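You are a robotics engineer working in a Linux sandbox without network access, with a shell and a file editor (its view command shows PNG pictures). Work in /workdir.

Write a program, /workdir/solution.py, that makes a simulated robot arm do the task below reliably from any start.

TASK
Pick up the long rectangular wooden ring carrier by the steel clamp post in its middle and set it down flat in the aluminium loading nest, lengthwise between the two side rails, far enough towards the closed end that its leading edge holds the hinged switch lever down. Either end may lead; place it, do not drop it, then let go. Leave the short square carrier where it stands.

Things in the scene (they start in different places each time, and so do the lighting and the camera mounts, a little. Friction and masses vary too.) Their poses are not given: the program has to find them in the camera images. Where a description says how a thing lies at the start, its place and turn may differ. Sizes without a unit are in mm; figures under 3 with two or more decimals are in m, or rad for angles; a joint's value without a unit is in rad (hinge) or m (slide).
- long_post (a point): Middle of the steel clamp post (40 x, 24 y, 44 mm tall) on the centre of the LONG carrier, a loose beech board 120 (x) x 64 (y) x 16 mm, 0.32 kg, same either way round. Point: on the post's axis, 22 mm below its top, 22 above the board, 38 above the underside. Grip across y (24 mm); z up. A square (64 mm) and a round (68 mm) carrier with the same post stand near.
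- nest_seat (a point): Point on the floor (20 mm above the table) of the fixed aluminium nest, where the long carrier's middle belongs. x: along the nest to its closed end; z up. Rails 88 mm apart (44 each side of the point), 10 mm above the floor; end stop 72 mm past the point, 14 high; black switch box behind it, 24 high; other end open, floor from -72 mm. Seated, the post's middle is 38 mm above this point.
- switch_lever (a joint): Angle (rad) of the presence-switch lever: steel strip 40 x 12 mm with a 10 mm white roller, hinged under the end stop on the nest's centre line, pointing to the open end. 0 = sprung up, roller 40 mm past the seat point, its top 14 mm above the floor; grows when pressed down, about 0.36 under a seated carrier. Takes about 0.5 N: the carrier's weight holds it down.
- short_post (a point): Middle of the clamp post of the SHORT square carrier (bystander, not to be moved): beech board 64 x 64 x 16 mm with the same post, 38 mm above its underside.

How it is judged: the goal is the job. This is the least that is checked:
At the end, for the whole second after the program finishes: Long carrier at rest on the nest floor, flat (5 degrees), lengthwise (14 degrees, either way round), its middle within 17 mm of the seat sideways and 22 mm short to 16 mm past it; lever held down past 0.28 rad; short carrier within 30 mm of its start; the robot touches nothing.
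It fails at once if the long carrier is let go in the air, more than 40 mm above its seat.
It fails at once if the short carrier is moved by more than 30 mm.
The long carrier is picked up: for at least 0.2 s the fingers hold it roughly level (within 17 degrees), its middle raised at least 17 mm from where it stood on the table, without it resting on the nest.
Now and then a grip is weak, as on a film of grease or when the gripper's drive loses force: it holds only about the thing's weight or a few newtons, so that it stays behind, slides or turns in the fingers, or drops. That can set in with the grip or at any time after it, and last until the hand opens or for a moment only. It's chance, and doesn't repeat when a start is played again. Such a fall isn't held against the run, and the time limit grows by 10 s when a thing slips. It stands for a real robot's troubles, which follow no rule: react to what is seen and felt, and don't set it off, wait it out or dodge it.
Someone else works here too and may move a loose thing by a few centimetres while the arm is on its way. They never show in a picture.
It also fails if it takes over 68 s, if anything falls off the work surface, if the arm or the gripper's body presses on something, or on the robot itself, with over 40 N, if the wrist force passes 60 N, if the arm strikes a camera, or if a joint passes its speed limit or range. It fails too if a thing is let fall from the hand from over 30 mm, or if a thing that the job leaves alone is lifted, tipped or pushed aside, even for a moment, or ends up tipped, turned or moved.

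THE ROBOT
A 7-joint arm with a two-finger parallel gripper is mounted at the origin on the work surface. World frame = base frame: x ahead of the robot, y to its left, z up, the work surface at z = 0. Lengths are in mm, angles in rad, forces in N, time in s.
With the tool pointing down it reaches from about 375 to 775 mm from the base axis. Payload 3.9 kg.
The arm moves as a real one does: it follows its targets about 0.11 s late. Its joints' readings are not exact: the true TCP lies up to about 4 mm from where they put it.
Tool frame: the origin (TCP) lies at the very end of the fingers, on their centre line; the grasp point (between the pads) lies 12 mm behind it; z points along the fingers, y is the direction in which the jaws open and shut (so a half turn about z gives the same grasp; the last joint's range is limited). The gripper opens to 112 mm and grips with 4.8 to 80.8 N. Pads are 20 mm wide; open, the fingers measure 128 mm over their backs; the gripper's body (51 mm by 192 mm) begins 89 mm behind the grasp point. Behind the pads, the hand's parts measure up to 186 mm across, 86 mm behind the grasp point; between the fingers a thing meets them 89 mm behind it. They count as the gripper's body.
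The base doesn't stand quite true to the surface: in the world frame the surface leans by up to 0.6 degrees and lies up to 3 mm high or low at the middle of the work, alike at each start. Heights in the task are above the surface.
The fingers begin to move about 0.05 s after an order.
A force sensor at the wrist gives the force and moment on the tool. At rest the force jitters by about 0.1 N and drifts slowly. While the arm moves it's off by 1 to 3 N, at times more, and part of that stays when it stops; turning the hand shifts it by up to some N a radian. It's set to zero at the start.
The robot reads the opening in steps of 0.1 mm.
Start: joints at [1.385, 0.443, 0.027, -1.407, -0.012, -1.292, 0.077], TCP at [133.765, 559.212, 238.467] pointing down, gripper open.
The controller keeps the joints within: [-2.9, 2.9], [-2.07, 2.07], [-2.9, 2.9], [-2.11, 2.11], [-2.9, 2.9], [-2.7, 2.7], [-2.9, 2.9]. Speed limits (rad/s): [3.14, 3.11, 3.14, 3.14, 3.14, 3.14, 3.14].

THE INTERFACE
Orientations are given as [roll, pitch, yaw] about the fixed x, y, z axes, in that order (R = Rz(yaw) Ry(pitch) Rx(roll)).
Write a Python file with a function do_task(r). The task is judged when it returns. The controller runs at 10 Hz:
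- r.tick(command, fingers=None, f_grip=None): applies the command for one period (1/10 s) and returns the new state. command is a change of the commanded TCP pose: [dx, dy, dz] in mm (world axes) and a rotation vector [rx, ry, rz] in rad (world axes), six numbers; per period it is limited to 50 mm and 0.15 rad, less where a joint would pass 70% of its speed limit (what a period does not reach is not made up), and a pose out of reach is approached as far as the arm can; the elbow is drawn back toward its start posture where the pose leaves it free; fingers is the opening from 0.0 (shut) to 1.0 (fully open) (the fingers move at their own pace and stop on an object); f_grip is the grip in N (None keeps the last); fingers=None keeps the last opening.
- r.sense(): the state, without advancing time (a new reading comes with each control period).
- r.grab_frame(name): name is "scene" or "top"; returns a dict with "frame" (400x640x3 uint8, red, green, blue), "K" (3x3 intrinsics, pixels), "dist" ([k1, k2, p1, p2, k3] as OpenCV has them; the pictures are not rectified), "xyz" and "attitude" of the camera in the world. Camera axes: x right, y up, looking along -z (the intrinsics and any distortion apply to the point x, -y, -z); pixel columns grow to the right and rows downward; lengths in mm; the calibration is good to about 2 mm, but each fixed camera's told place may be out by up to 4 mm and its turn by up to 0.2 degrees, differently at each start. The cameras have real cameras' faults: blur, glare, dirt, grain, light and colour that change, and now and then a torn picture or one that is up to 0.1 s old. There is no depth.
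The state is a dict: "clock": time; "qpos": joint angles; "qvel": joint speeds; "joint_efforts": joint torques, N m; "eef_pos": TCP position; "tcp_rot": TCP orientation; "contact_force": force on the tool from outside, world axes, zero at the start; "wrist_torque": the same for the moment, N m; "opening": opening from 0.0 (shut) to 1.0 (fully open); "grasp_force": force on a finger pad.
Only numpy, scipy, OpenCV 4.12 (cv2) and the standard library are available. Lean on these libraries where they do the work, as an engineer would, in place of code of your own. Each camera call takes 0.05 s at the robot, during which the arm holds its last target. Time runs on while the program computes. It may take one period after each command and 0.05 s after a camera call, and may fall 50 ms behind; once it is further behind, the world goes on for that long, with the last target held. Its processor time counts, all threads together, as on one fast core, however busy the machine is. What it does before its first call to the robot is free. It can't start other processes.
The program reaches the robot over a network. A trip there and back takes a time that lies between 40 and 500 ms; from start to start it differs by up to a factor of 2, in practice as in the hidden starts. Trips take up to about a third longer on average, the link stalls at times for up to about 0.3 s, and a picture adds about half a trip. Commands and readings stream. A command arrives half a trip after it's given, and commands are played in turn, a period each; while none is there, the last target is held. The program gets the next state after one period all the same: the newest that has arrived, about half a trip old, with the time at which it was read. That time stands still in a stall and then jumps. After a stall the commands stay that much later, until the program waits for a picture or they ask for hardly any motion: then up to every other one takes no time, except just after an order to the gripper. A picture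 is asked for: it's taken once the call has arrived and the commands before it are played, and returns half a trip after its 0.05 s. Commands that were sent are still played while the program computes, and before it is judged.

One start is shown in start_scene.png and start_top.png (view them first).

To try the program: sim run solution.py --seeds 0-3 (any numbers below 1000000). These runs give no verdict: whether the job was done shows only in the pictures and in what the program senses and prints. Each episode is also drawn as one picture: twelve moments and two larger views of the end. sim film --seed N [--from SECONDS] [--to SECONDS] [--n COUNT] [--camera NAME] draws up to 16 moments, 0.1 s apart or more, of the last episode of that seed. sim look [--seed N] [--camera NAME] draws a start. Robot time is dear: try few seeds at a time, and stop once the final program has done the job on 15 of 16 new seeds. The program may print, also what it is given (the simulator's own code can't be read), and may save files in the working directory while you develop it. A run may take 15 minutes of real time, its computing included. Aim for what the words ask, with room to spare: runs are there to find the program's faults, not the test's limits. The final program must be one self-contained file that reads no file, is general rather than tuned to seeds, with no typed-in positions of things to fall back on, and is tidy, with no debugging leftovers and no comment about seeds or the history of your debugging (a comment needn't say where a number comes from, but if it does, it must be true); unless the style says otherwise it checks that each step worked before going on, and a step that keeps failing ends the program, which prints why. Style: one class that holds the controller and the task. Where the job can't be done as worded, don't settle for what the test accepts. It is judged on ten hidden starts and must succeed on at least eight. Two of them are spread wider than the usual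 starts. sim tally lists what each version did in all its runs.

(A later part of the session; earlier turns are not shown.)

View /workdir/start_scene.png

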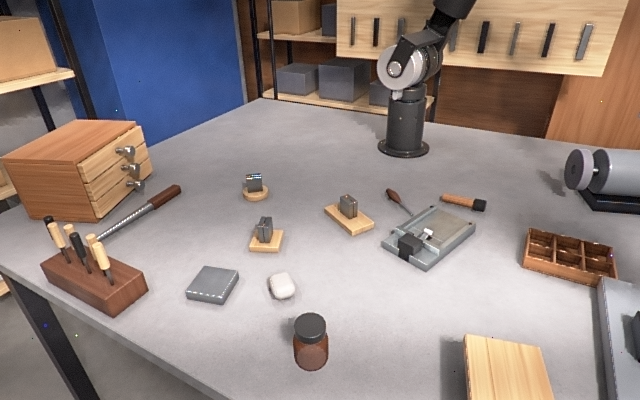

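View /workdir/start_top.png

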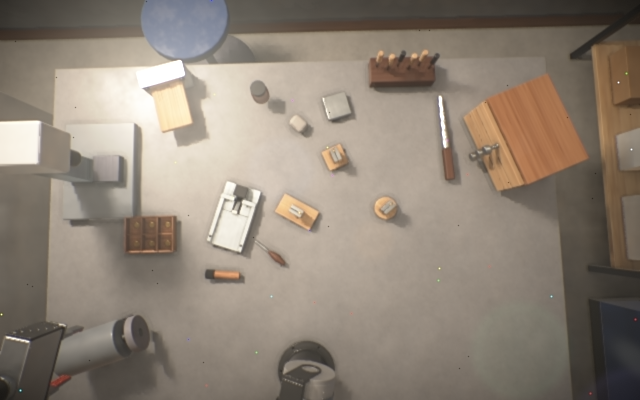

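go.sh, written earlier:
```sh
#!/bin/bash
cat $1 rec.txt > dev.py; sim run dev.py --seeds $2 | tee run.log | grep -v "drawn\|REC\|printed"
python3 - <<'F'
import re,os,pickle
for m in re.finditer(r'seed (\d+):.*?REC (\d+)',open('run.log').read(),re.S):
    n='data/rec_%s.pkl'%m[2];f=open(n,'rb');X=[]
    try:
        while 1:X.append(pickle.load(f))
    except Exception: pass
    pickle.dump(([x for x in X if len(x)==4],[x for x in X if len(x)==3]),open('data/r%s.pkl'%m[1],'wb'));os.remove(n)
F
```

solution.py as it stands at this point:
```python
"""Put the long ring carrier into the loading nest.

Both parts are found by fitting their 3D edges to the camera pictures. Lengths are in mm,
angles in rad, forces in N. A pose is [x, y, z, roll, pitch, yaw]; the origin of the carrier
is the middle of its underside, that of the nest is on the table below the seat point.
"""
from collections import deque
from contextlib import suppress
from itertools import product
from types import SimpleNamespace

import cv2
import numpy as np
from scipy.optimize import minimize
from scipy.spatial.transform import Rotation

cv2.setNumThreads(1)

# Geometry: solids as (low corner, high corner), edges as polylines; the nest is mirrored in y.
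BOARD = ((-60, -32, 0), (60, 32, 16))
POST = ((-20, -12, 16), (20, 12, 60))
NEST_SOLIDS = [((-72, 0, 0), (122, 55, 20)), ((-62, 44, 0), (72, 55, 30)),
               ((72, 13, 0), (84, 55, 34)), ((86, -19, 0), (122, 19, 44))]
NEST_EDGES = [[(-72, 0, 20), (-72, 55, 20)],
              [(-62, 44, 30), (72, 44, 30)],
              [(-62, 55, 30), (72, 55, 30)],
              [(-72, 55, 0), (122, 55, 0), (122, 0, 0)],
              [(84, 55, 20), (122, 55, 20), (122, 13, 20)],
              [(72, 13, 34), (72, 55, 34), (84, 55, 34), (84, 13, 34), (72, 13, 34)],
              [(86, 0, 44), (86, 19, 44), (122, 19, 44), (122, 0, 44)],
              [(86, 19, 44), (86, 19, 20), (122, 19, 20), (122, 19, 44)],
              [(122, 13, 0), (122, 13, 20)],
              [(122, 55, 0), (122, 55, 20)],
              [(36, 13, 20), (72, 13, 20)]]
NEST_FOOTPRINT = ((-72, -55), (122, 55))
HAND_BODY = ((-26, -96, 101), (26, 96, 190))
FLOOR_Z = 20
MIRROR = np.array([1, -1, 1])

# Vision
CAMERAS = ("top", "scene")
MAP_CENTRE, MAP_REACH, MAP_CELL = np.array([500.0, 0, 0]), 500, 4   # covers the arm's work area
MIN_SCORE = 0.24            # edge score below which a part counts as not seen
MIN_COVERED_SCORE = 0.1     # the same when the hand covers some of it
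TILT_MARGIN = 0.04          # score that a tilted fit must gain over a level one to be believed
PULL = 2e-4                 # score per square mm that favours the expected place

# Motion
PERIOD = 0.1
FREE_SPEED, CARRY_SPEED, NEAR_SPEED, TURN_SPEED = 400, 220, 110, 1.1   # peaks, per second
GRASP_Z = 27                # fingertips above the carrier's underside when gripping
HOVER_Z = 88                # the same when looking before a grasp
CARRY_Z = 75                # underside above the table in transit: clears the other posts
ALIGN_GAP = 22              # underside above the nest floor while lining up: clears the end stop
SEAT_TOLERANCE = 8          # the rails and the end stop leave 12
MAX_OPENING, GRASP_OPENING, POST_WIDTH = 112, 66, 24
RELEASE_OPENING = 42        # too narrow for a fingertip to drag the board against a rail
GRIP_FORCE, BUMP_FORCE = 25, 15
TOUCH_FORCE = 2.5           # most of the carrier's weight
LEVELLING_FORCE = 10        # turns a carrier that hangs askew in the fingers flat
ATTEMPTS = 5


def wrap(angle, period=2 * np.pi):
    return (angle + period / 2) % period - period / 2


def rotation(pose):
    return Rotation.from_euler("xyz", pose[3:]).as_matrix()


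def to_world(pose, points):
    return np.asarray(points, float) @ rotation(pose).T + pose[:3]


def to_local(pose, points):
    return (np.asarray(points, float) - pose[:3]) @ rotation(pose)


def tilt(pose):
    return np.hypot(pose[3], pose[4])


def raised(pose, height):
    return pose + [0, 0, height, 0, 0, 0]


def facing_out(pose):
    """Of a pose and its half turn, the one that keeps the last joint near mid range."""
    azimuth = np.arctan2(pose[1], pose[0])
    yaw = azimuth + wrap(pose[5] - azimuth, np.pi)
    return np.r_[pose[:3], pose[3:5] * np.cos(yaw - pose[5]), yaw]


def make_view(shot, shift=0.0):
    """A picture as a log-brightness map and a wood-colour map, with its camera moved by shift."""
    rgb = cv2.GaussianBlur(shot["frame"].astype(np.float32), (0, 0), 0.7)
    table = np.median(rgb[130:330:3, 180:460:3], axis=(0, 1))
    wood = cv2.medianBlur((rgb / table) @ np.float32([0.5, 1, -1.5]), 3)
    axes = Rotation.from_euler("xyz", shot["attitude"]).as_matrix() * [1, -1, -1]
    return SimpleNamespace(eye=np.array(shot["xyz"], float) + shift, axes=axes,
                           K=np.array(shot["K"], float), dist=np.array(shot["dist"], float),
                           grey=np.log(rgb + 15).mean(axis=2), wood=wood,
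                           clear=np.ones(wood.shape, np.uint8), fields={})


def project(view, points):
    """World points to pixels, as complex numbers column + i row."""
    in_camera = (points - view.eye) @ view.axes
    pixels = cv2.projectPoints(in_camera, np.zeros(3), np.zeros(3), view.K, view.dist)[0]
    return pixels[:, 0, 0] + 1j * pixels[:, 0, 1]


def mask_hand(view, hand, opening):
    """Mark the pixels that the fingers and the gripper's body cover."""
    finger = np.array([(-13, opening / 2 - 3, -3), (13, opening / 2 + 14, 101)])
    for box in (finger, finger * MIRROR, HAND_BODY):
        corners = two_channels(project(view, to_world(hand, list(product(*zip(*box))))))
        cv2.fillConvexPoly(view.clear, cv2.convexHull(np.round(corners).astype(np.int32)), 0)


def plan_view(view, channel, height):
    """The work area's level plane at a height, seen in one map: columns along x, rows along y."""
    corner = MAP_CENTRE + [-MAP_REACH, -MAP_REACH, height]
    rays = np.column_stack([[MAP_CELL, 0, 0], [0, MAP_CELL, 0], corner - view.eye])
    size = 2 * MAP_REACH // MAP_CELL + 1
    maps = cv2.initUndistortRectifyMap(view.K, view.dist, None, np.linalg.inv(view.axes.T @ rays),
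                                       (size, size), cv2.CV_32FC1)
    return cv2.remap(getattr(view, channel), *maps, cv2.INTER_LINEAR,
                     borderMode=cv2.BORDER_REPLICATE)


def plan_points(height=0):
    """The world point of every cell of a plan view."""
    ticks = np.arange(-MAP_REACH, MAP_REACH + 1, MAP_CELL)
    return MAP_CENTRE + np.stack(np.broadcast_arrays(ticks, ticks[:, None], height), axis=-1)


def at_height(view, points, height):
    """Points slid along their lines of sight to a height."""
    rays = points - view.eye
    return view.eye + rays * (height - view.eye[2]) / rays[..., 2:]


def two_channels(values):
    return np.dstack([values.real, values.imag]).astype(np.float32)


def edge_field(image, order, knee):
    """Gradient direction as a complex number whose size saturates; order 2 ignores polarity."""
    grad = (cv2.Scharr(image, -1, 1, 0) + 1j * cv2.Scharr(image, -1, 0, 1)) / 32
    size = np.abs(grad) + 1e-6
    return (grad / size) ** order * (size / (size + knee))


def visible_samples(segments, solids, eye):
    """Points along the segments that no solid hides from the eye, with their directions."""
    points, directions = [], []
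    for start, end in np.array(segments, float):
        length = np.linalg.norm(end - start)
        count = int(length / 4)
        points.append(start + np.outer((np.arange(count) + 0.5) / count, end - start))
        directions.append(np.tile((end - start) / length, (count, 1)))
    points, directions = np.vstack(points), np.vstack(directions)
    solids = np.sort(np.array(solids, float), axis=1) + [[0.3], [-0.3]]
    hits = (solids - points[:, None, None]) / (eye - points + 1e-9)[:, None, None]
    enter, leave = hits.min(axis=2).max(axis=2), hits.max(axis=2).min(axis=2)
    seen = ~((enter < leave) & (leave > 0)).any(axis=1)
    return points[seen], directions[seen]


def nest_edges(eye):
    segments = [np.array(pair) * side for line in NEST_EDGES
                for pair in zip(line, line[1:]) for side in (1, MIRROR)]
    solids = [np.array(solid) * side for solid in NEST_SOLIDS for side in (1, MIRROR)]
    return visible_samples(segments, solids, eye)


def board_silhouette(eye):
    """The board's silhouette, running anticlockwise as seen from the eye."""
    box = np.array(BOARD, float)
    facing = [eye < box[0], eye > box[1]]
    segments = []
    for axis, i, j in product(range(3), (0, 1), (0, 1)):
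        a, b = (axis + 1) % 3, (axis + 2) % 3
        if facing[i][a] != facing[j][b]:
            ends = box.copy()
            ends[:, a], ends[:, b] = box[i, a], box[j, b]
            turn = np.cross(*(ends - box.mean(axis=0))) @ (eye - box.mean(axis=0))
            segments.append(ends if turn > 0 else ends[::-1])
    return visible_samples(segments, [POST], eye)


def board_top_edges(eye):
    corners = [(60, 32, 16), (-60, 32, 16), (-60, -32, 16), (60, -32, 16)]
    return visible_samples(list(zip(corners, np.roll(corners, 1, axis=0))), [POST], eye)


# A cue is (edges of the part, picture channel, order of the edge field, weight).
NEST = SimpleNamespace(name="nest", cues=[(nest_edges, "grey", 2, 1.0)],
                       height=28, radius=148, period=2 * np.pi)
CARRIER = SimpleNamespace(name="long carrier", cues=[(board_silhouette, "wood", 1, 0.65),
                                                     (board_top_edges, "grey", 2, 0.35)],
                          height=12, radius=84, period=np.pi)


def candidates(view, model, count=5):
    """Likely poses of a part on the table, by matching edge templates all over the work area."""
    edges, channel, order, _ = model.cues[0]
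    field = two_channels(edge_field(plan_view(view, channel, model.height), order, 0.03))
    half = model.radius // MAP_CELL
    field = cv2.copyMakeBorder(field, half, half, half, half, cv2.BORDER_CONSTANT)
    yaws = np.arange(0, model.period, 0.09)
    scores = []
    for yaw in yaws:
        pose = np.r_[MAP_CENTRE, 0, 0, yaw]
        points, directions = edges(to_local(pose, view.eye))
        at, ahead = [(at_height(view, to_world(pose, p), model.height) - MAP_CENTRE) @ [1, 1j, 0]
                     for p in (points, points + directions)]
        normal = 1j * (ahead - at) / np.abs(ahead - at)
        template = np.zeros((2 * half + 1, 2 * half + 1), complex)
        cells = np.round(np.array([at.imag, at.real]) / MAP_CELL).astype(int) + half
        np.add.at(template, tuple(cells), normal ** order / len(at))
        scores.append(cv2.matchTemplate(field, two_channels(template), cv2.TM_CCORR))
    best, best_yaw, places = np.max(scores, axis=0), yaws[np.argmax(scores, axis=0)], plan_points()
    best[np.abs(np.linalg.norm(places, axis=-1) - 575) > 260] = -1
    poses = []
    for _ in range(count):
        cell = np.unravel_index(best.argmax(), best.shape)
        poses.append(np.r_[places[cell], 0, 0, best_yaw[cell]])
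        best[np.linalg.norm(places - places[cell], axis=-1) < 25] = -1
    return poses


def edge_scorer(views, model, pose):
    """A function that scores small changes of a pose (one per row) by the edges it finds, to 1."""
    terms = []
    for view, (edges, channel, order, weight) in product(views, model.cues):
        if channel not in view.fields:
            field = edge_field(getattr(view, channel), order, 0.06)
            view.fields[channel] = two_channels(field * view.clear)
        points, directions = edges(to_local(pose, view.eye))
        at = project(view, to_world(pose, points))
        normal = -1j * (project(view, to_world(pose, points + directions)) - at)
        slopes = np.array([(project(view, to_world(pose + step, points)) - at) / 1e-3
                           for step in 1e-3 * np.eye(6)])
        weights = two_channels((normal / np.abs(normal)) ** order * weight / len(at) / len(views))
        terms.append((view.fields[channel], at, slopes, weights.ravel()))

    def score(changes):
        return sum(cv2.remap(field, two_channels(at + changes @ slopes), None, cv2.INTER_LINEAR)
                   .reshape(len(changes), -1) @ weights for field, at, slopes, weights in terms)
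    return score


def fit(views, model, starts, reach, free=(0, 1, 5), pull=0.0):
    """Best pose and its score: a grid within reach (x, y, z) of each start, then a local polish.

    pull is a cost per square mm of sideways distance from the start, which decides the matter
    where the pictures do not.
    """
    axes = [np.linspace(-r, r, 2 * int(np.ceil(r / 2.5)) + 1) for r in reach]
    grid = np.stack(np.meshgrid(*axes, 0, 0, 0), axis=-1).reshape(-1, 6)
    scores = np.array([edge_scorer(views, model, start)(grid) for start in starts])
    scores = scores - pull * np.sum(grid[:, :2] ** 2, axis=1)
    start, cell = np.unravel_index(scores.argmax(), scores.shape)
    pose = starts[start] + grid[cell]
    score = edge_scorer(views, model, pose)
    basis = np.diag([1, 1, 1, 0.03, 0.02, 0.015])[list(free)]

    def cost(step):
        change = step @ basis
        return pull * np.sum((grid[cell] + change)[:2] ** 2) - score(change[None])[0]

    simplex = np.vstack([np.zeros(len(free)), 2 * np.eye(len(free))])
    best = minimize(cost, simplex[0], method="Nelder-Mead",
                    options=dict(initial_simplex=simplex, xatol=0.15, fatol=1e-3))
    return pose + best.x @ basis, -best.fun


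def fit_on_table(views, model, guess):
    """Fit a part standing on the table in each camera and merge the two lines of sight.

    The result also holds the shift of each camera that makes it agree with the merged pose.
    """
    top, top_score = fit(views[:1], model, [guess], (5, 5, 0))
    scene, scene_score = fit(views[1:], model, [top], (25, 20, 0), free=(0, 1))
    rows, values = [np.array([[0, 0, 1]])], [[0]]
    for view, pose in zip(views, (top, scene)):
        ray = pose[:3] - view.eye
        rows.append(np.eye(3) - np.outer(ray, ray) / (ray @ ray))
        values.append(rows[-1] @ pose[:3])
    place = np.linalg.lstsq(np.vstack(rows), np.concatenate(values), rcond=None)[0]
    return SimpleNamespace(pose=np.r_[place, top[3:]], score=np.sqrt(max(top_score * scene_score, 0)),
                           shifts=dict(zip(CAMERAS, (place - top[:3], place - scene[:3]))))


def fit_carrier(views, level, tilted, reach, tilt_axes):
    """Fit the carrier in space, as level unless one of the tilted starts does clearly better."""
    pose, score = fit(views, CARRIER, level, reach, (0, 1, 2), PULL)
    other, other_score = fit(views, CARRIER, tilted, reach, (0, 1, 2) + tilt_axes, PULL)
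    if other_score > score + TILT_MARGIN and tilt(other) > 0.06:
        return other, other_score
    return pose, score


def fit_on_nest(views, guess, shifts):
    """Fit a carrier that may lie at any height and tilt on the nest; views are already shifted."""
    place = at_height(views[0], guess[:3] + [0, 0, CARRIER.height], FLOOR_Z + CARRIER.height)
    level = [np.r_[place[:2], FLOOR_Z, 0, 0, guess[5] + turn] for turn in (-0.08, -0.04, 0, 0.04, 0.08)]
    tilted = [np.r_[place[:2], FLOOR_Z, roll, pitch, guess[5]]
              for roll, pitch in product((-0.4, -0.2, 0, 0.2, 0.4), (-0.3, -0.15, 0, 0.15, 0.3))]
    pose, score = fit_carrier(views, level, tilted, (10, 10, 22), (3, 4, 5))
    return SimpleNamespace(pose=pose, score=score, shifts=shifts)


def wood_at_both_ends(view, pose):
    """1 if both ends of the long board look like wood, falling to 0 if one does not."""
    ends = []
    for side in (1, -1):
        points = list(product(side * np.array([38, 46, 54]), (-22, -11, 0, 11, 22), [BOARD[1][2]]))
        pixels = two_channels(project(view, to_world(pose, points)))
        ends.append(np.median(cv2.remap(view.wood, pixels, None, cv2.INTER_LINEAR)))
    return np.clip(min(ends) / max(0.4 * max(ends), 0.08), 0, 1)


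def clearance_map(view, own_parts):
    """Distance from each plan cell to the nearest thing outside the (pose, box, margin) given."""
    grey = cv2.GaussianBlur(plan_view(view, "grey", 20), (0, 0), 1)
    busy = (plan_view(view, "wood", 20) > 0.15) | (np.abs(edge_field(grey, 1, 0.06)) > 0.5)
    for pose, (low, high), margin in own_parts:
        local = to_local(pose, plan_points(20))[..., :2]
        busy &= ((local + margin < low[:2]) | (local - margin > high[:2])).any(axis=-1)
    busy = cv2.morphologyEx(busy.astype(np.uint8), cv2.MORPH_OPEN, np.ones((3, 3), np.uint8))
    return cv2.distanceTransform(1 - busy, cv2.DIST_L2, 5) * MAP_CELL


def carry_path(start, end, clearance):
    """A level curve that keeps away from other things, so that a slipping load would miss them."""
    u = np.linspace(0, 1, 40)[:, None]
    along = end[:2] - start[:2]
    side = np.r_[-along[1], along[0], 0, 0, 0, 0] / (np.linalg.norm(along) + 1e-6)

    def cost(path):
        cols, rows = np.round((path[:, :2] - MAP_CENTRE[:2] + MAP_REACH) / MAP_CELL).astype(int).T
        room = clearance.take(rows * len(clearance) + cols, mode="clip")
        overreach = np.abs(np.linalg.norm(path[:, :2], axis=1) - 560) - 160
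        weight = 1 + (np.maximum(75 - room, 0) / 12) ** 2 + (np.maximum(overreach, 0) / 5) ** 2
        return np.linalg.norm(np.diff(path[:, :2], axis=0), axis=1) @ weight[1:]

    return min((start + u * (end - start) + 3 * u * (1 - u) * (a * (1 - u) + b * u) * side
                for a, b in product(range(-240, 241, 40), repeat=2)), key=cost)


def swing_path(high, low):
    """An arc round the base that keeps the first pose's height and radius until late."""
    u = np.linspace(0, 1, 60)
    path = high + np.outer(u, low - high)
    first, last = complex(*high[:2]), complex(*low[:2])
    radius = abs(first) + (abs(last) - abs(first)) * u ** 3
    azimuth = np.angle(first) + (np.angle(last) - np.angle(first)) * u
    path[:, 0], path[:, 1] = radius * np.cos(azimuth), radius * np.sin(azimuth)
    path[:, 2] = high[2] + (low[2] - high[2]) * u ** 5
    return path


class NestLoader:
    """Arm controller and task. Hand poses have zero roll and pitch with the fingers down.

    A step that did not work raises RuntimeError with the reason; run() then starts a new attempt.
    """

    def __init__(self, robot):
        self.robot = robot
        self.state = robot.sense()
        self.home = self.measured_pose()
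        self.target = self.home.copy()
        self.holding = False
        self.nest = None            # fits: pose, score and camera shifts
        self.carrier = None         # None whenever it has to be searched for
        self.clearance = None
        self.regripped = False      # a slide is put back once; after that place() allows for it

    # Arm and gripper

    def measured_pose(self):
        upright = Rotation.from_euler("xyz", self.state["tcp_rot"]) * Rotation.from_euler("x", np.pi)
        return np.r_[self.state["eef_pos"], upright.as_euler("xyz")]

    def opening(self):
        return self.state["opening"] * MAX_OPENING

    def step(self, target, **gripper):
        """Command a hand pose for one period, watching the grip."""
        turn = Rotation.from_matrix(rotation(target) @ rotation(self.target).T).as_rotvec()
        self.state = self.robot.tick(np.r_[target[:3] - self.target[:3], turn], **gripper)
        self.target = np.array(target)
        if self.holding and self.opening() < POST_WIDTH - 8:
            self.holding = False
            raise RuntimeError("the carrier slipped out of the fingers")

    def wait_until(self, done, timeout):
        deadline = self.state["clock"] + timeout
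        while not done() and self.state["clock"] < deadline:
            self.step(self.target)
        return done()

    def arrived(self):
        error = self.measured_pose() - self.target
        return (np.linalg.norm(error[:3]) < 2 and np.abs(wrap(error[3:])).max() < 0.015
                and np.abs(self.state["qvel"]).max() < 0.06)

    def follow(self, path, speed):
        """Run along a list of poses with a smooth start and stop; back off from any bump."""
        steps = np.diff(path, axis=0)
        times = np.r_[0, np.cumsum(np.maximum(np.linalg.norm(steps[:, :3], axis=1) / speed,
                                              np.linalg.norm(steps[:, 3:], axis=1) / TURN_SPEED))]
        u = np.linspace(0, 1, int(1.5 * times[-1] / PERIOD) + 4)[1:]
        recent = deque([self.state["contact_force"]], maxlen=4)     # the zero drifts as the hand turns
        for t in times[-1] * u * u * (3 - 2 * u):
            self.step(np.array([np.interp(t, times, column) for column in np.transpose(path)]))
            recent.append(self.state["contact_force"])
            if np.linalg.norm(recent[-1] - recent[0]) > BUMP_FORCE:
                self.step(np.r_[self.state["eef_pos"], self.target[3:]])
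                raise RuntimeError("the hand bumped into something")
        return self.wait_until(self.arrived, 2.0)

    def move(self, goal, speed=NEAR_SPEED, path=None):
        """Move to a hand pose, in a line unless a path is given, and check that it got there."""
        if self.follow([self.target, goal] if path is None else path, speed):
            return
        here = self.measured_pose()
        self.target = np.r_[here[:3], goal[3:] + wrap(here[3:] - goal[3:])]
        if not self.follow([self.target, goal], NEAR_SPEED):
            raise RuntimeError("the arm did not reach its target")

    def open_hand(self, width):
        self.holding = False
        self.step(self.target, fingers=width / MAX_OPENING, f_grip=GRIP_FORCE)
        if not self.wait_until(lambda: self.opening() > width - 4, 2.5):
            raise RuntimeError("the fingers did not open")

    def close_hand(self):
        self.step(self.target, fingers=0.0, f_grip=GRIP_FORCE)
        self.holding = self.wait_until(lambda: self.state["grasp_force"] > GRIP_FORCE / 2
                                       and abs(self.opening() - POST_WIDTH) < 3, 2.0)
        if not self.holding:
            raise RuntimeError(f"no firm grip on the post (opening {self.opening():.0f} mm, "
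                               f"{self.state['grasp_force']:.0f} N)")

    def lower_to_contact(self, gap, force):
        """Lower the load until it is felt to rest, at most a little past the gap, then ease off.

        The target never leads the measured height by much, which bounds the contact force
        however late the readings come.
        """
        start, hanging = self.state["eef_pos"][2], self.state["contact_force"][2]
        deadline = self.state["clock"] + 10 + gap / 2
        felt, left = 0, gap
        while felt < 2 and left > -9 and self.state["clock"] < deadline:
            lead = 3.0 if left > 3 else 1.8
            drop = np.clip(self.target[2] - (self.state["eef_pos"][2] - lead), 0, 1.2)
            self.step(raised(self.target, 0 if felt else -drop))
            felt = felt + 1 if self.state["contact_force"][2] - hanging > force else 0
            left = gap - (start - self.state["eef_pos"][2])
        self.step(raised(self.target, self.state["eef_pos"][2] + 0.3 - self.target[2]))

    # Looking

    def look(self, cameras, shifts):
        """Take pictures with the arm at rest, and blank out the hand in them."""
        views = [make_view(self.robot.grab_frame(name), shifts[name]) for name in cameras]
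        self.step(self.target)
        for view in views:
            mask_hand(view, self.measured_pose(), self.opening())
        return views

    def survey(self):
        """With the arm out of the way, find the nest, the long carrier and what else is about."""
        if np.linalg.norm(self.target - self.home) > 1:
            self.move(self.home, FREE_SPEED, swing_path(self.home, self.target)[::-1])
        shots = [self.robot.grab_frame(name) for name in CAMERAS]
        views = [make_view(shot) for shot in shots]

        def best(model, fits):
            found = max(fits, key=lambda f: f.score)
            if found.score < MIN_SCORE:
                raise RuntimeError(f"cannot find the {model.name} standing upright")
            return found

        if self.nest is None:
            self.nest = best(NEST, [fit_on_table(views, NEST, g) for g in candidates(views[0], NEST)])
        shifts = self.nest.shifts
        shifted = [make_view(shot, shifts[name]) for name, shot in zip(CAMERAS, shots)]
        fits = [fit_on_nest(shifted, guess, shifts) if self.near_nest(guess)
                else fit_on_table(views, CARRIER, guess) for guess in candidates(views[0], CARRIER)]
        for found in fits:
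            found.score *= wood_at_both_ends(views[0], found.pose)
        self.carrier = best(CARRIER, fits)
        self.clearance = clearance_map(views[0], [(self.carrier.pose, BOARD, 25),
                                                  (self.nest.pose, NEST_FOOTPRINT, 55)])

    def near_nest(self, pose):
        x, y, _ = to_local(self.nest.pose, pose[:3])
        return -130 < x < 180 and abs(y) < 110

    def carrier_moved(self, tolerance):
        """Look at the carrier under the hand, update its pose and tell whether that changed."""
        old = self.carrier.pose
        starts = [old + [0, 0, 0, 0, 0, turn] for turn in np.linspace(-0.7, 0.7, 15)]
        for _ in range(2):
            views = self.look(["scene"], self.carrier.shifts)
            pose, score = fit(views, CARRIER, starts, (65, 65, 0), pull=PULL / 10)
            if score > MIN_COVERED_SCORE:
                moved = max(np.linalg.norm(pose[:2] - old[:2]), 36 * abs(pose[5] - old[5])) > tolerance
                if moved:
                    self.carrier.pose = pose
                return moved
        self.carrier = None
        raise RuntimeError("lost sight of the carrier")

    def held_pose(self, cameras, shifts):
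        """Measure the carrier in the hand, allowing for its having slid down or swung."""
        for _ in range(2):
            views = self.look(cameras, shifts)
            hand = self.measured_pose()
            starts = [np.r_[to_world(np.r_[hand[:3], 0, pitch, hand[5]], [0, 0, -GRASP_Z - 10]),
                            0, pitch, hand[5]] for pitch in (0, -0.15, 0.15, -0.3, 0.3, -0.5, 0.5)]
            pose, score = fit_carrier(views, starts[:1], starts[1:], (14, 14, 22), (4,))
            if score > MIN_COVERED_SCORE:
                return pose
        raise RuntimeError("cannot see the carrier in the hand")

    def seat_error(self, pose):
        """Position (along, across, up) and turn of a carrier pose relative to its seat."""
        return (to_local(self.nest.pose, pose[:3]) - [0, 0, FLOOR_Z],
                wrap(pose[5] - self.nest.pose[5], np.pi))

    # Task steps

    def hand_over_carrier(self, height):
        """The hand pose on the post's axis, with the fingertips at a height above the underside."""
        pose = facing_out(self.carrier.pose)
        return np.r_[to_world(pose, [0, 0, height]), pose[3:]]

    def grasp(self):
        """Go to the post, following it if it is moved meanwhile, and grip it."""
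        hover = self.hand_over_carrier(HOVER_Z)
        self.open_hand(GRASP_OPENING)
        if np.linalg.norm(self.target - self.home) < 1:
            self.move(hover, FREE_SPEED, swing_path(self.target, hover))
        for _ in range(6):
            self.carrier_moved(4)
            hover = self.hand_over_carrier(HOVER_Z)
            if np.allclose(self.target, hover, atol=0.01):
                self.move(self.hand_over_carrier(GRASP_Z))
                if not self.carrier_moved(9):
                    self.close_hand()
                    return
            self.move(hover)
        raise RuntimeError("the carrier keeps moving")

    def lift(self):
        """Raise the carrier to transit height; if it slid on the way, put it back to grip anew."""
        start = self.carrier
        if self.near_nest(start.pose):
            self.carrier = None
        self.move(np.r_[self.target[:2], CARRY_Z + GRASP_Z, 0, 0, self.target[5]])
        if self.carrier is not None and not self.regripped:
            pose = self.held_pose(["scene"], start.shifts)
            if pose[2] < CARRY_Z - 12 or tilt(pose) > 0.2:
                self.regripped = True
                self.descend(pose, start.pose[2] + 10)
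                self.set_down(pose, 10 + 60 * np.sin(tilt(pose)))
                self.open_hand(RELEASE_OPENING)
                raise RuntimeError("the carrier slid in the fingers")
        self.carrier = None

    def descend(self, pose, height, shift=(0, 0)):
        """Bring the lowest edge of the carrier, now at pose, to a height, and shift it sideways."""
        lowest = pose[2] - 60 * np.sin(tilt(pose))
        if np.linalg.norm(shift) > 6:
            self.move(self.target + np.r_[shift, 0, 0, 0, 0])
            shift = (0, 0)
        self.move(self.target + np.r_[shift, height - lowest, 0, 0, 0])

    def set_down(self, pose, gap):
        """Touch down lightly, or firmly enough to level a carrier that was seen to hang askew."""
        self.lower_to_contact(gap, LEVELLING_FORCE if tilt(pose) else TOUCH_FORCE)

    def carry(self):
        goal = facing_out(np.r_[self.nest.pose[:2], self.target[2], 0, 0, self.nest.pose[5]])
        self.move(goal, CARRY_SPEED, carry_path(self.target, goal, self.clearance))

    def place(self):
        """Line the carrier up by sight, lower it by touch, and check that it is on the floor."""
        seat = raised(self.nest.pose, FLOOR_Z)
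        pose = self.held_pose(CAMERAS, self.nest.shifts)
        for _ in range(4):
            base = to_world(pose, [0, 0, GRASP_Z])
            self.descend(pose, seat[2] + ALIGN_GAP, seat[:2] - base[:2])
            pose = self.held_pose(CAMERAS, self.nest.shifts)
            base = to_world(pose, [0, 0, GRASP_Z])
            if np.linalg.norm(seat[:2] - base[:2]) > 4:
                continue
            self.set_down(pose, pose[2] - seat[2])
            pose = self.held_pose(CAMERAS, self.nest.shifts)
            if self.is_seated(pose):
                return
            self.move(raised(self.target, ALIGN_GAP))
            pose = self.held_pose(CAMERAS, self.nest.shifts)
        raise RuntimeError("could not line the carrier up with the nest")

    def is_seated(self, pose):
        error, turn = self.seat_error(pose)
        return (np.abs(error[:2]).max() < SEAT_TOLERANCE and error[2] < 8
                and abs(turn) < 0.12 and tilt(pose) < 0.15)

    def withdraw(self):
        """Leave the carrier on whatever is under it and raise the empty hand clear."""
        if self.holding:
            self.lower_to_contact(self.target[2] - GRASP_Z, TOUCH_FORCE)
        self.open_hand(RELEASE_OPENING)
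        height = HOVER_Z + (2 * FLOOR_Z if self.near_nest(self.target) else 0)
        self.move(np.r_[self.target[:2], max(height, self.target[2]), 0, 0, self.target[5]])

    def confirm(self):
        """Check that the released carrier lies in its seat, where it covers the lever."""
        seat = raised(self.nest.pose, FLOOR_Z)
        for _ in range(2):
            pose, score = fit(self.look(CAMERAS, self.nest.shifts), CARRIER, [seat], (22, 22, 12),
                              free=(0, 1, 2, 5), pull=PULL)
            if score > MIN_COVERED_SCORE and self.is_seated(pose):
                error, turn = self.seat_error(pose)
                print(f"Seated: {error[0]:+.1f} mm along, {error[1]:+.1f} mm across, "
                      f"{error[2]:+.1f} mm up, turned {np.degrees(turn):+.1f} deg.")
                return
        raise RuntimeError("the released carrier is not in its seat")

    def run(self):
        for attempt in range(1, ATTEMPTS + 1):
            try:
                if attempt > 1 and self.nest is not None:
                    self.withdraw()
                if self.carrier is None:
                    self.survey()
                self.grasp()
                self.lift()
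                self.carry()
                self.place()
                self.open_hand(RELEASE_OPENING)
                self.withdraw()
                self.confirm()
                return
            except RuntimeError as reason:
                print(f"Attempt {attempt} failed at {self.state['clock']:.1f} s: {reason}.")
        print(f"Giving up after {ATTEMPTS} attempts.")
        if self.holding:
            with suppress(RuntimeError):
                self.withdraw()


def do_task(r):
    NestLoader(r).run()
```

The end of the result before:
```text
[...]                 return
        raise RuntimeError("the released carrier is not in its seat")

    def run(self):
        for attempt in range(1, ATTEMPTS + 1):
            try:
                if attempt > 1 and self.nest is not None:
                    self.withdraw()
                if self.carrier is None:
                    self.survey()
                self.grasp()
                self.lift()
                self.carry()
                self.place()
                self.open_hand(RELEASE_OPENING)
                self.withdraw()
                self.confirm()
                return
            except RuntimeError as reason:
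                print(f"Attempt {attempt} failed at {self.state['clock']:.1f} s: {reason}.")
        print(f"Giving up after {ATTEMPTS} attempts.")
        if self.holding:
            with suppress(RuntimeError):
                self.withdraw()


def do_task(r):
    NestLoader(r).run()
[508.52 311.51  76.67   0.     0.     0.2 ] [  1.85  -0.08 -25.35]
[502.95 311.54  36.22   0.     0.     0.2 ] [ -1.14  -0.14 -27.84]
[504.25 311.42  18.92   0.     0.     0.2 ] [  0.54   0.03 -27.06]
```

```bash
cd /workdir; python3 - <<'E'
s=open('solution.py').read()
s=s.replace('maxlen=4)     # the zero drifts as the hand turns','maxlen=4)     # the sensor\'s zero drifts')
s=s.replace('''                moved = max(np.linalg.norm(pose[:2] - old[:2]), 36 * abs(pose[5] - old[5])) > tolerance
''','''                moved = (np.linalg.norm(pose[:2] - old[:2]) > tolerance
                         or abs(pose[5] - old[5]) > tolerance / 36)
''')
s=s.replace('''    return SimpleNamespace(pose=np.r_[place, top[3:]], score=np.sqrt(max(top_score * scene_score, 0)),
''','''    score = np.sqrt(max(top_score * scene_score, 0))
    return SimpleNamespace(pose=np.r_[place, top[3:]], score=score,
''')
open('solution.py','w').write(s)
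E
awk 'length>102{print FILENAME":"FNR}' solution.py; sim run solution.py --seeds 100-107 | grep -v "printed:"
```

```text
solution.py:311
seed 100: ran (30.1 s, 0.9 s of it while the program computed)
  peaks (forces smoothed over 0.04 s; joint_speed as a share of its limit): {'wrist_N': 7.74, 'joint_speed': 0.25}
    Seated: +0.0 mm along, -0.2 mm across, +1.1 mm up, turned +0.1 deg.
seed 101: ran (28.24 s, 0.87 s of it while the program computed)
  peaks (forces smoothed over 0.04 s; joint_speed as a share of its limit): {'wrist_N': 4.29, 'joint_speed': 0.17}
    Seated: -1.9 mm along, +0.5 mm across, +0.2 mm up, turned +0.9 deg.
seed 102: ran (32.97 s, 0.98 s of it while the program computed)
  peaks (forces smoothed over 0.04 s; joint_speed as a share of its limit): {'wrist_N': 17.22, 'joint_speed': 0.16}; upsets: ['long was moved 26 mm at 5.0 s']
    Seated: +1.0 mm along, -1.1 mm across, +3.3 mm up, turned +0.9 deg.
seed 103: ran (30.87 s, 0.92 s of it while the program computed)
  peaks (forces smoothed over 0.04 s; joint_speed as a share of its limit): {'wrist_N': 13.23, 'joint_speed': 0.34}; upsets: ['long was moved 18 mm at 4.7 s']
    Seated: -1.1 mm along, +1.2 mm across, -1.3 mm up, turned -0.6 deg.
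seed 104: ran (30.12 s, 0.88 s of it while the program computed)
  peaks (forces smoothed over 0.04 s; joint_speed as a share of its limit): {'wrist_N': 12.2, 'joint_speed': 0.19}
    Seated: +0.3 mm along, -1.1 mm across, +1.9 mm up, turned -0.0 deg.
seed 105: ran (31.81 s, 0.45 s of it while the program computed)
  peaks (forces smoothed over 0.04 s; joint_speed as a share of its limit): {'wrist_N': 7.18, 'joint_speed': 0.23}; upsets: ['long was moved 29 mm at 5.0 s']
    Seated: -0.4 mm along, -0.8 mm across, +1.4 mm up, turned +1.0 deg.
seed 106: ran (31.27 s, 0.9 s of it while the program computed)
  peaks (forces smoothed over 0.04 s; joint_speed as a share of its limit): {'wrist_N': 6.15, 'joint_speed': 0.18}
    Seated: -2.2 mm along, +0.1 mm across, -1.5 mm up, turned +0.5 deg.
seed 107: ran (29.52 s, 0.6 s of it while the program computed)
  peaks (forces smoothed over 0.04 s; joint_speed as a share of its limit): {'wrist_N': 10.84, 'joint_speed': 0.25}
    Seated: +1.3 mm along, -1.2 mm across, +0.4 mm up, turned +0.0 deg.
seed 100 drawn, picture: /workdir/pics/film_39_100.png
seed 101 drawn, picture: /workdir/pics/film_39_101.png
seed 102 drawn, picture: /workdir/pics/film_39_102.png
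seed 103 drawn, picture: /workdir/pics/film_39_103.png
seed 104 drawn, picture: /workdir/pics/film_39_104.png
seed 105 drawn, picture: /workdir/pics/film_39_105.png
seed 106 drawn, picture: /workdir/pics/film_39_106.png
seed 107 drawn, picture: /workdir/pics/film_39_107.png
8 run
```

```bash
cd /workdir; sim run solution.py --seeds 108-115 | grep -v "printed:\|drawn"; python3 - <<'E'
import cv2,glob,numpy as np
A=[];B=[]
for s in range(100,116):
    im=cv2.imread(sorted(glob.glob(f'pics/film_*_{s}.png'))[-1]);A.append(im[775:1075,720:1200]);B.append(im[765:1045,70:470])
m=lambda A:np.vstack([np.hstack(A[i:i+4]) for i in range(0,16,4)])
cv2.imwrite('pics/m.png',m(A));cv2.imwrite('pics/m2.png',m(B))
E
sim tally | tail -20
```

View /workdir/pics/m.png

```text
seed 108: ran (39.96 s, 0.62 s of it while the program computed)
  peaks (forces smoothed over 0.04 s; joint_speed as a share of its limit): {'wrist_N': 12.69, 'joint_speed': 0.2}; upsets: ['long was moved 27 mm at 4.6 s']
    Attempt 1 failed at 11.9 s: the hand bumped into something.
    Seated: -2.2 mm along, +0.0 mm across, +0.7 mm up, turned +0.1 deg.
seed 109: ran (29.17 s, 1.27 s of it while the program computed)
  peaks (forces smoothed over 0.04 s; joint_speed as a share of its limit): {'wrist_N': 5.66, 'joint_speed': 0.17}
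    Seated: -2.8 mm along, +0.6 mm across, +0.5 mm up, turned +0.3 deg.
seed 110: ran (32.67 s, 0.68 s of it while the program computed)
  peaks (forces smoothed over 0.04 s; joint_speed as a share of its limit): {'wrist_N': 5.96, 'joint_speed': 0.18}
    Seated: -0.8 mm along, +5.2 mm across, +0.5 mm up, turned +0.6 deg.
seed 111: ran (32.72 s, 1.04 s of it while the program computed)
  peaks (forces smoothed over 0.04 s; joint_speed as a share of its limit): {'wrist_N': 19.38, 'joint_speed': 0.18}
    Seated: +0.7 mm along, -0.2 mm across, +2.0 mm up, turned +0.5 deg.
seed 112: ran (31.37 s, 0.6 s of it while the program computed)
  peaks (forces smoothed over 0.04 s; joint_speed as a share of its limit): {'wrist_N': 19.73, 'joint_speed': 0.25}
    Seated: +2.1 mm along, +2.8 mm across, +2.4 mm up, turned -0.5 deg.
seed 113: ran (29.39 s, 1.09 s of it while the program computed)
  peaks (forces smoothed over 0.04 s; joint_speed as a share of its limit): {'wrist_N': 4.43, 'joint_speed': 0.18}
    Seated: +0.8 mm along, +0.2 mm across, +0.5 mm up, turned +0.2 deg.
seed 114: ran (31.53 s, 0.71 s of it while the program computed)
  peaks (forces smoothed over 0.04 s; joint_speed as a share of its limit): {'wrist_N': 10.01, 'joint_speed': 0.19}
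    Seated: +1.7 mm along, +0.2 mm across, +0.1 mm up, turned +0.2 deg.
seed 115: ran (30.49 s, 0.68 s of it while the program computed)
  peaks (forces smoothed over 0.04 s; joint_speed as a share of its limit): {'wrist_N': 4.4, 'joint_speed': 0.17}
    Seated: -0.9 mm along, -0.4 mm across, +0.3 mm up, turned +0.2 deg.
8 run
version 1, cap.py: 2 runs, on seeds 0-1; peak wrist force 0 N, highest fall 0 mm, largest shift of a thing to be left alone 0 mm
version 2, cap.py: 14 runs, on seeds 2-15; peak wrist force 0 N, highest fall 0 mm, largest shift of a thing to be left alone 0 mm
version 3, dev.py: 1 runs, on seeds 2; peak wrist force 35 N, highest fall 0 mm, largest shift of a thing to be left alone 0 mm
version 4, dev.py: 4 runs, on seeds 0-3; peak wrist force 61 N, highest fall 13 mm, largest shift of a thing to be left alone 0 mm
version 5, dev.py: 1 runs, on seeds 3; peak wrist force 4 N, highest fall 0 mm, largest shift of a thing to be left alone 0 mm
version 6, dev.py: 6 runs, on seeds 1,3,6,8-9,11; peak wrist force 11 N, highest fall 0 mm, largest shift of a thing to be left alone 0 mm
version 7, dev.py: 1 runs, on seeds 20; peak wrist force 10 N, highest fall 0 mm, largest shift of a thing to be left alone 0 mm
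version 8, dev.py: 1 runs, on seeds 21; peak wrist force 8 N, highest fall 0 mm, largest shift of a thing to be left alone 0 mm
version 9, dev.py: 1 runs, on seeds 22; peak wrist force 16 N, highest fall 0 mm, largest shift of a thing to be left alone 0 mm
version 10, solution.py as it stands: 16 runs, on seeds 100-115; peak wrist force 20 N, highest fall 0 mm, largest shift of a thing to be left alone 0 mm
```

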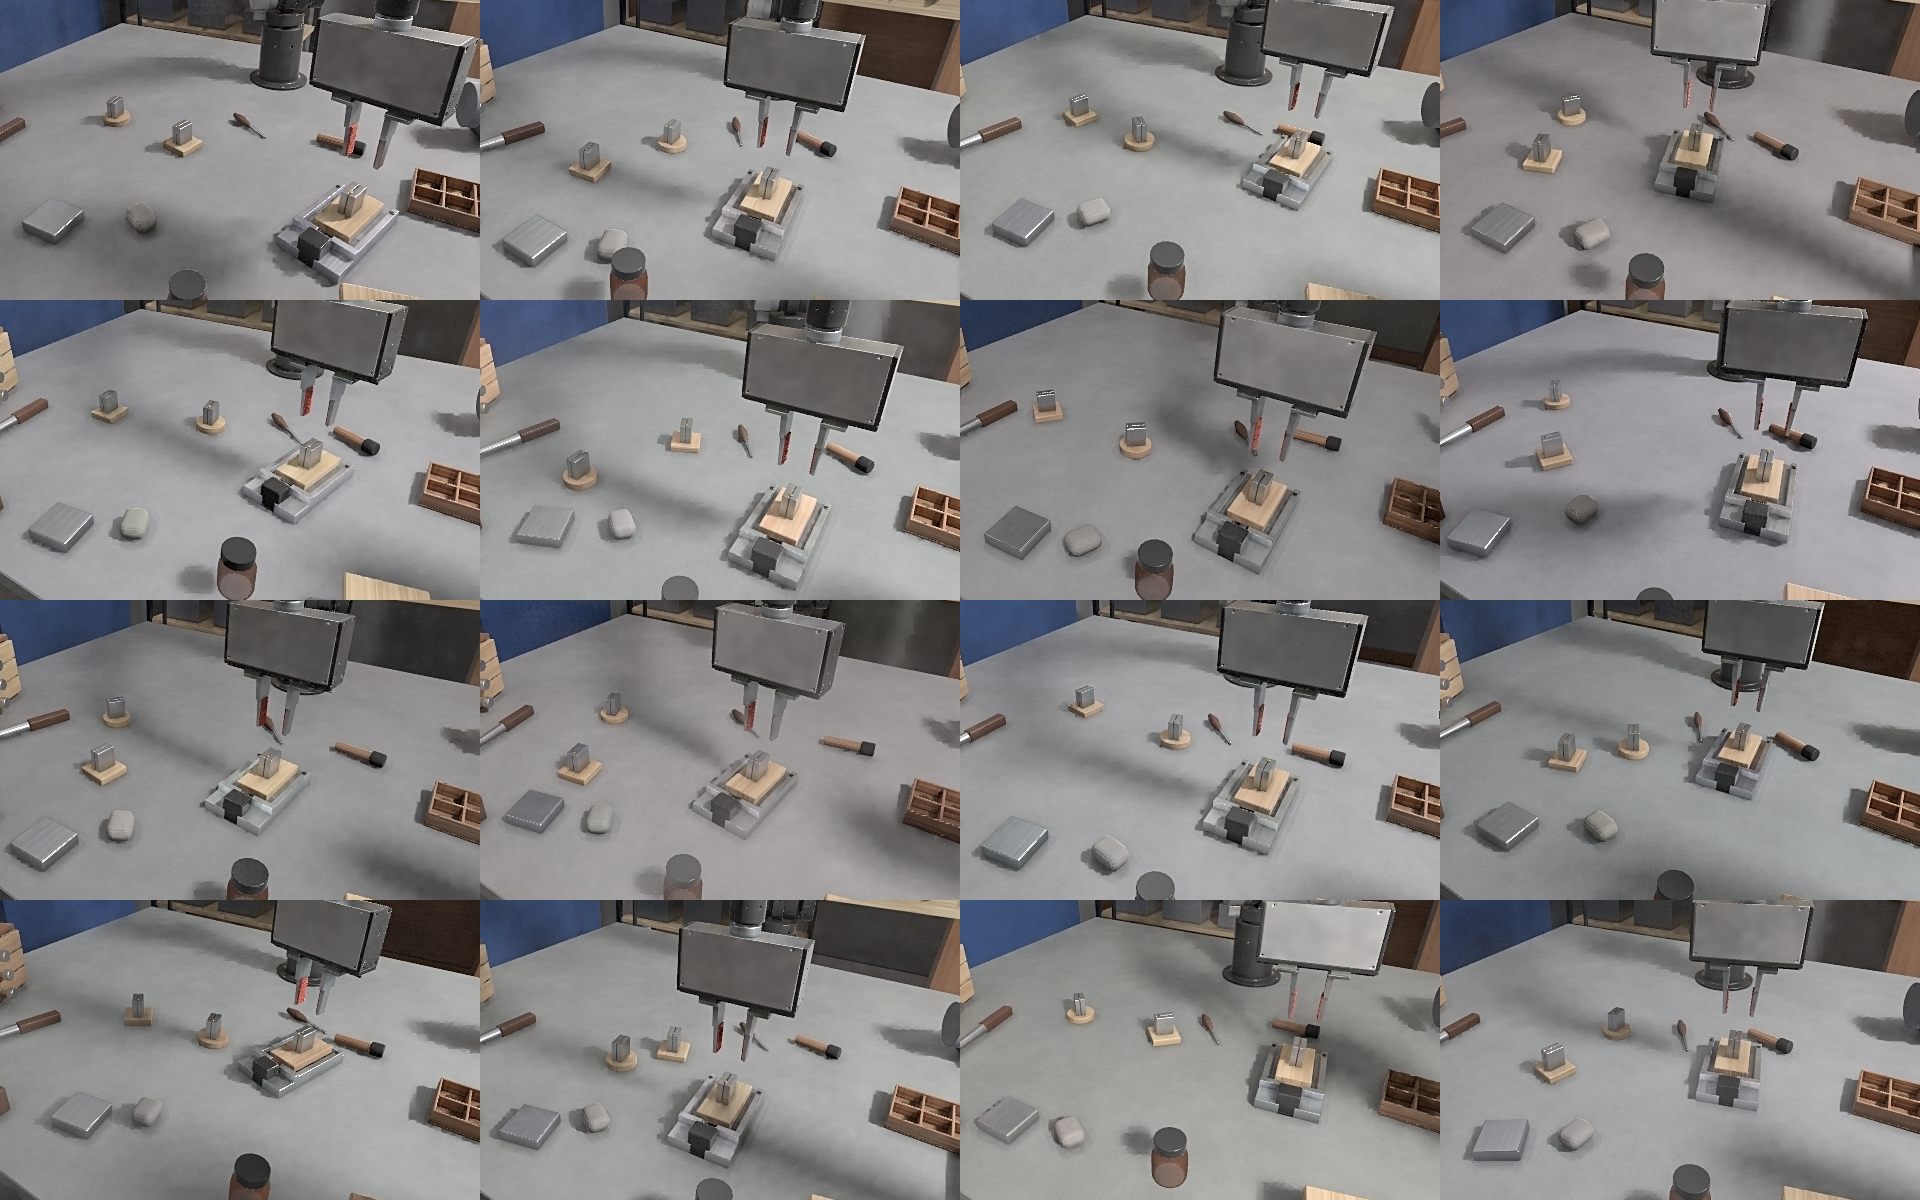

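```bash
cd /workdir; sim film --seed 108 --from 10.8 --to 15.2 --n 12 | tee o.txt; cp $(awk '{print $2}' o.txt) pics/m.png; mkdir -p dev; mv cap.py cap.log d.py dev.py dbg.txt inj.txt rec.txt go.sh g?.py t?.py head.txt tail.txt lg.py probe.py shots.py util.py vis.py run.log o.txt data dev/; rm -rf __pycache__; ls; sim tally | tail -1
```

View /workdir/pics/m.png

```text
picture: /workdir/pics/part_1_108.png
dev
pics
solution.py
start_scene.png
start_top.png
version 10, solution.py as it stands: 16 runs, on seeds 100-115; peak wrist force 20 N, highest fall 0 mm, largest shift of a thing to be left alone 0 mm
```

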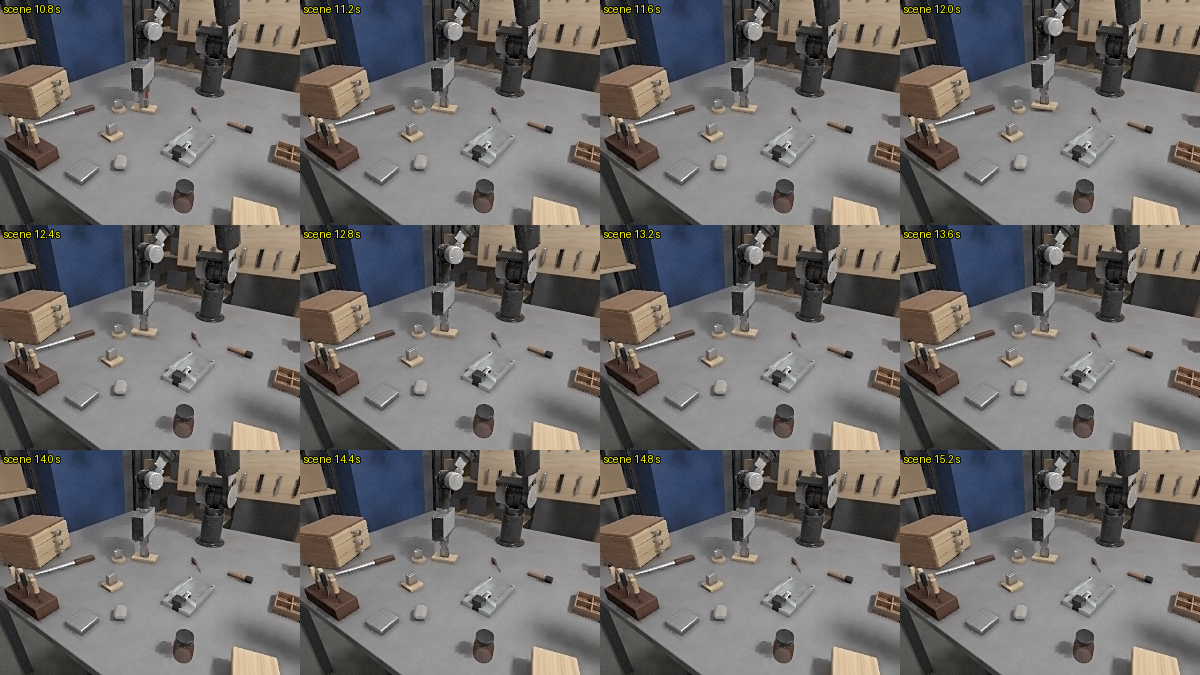

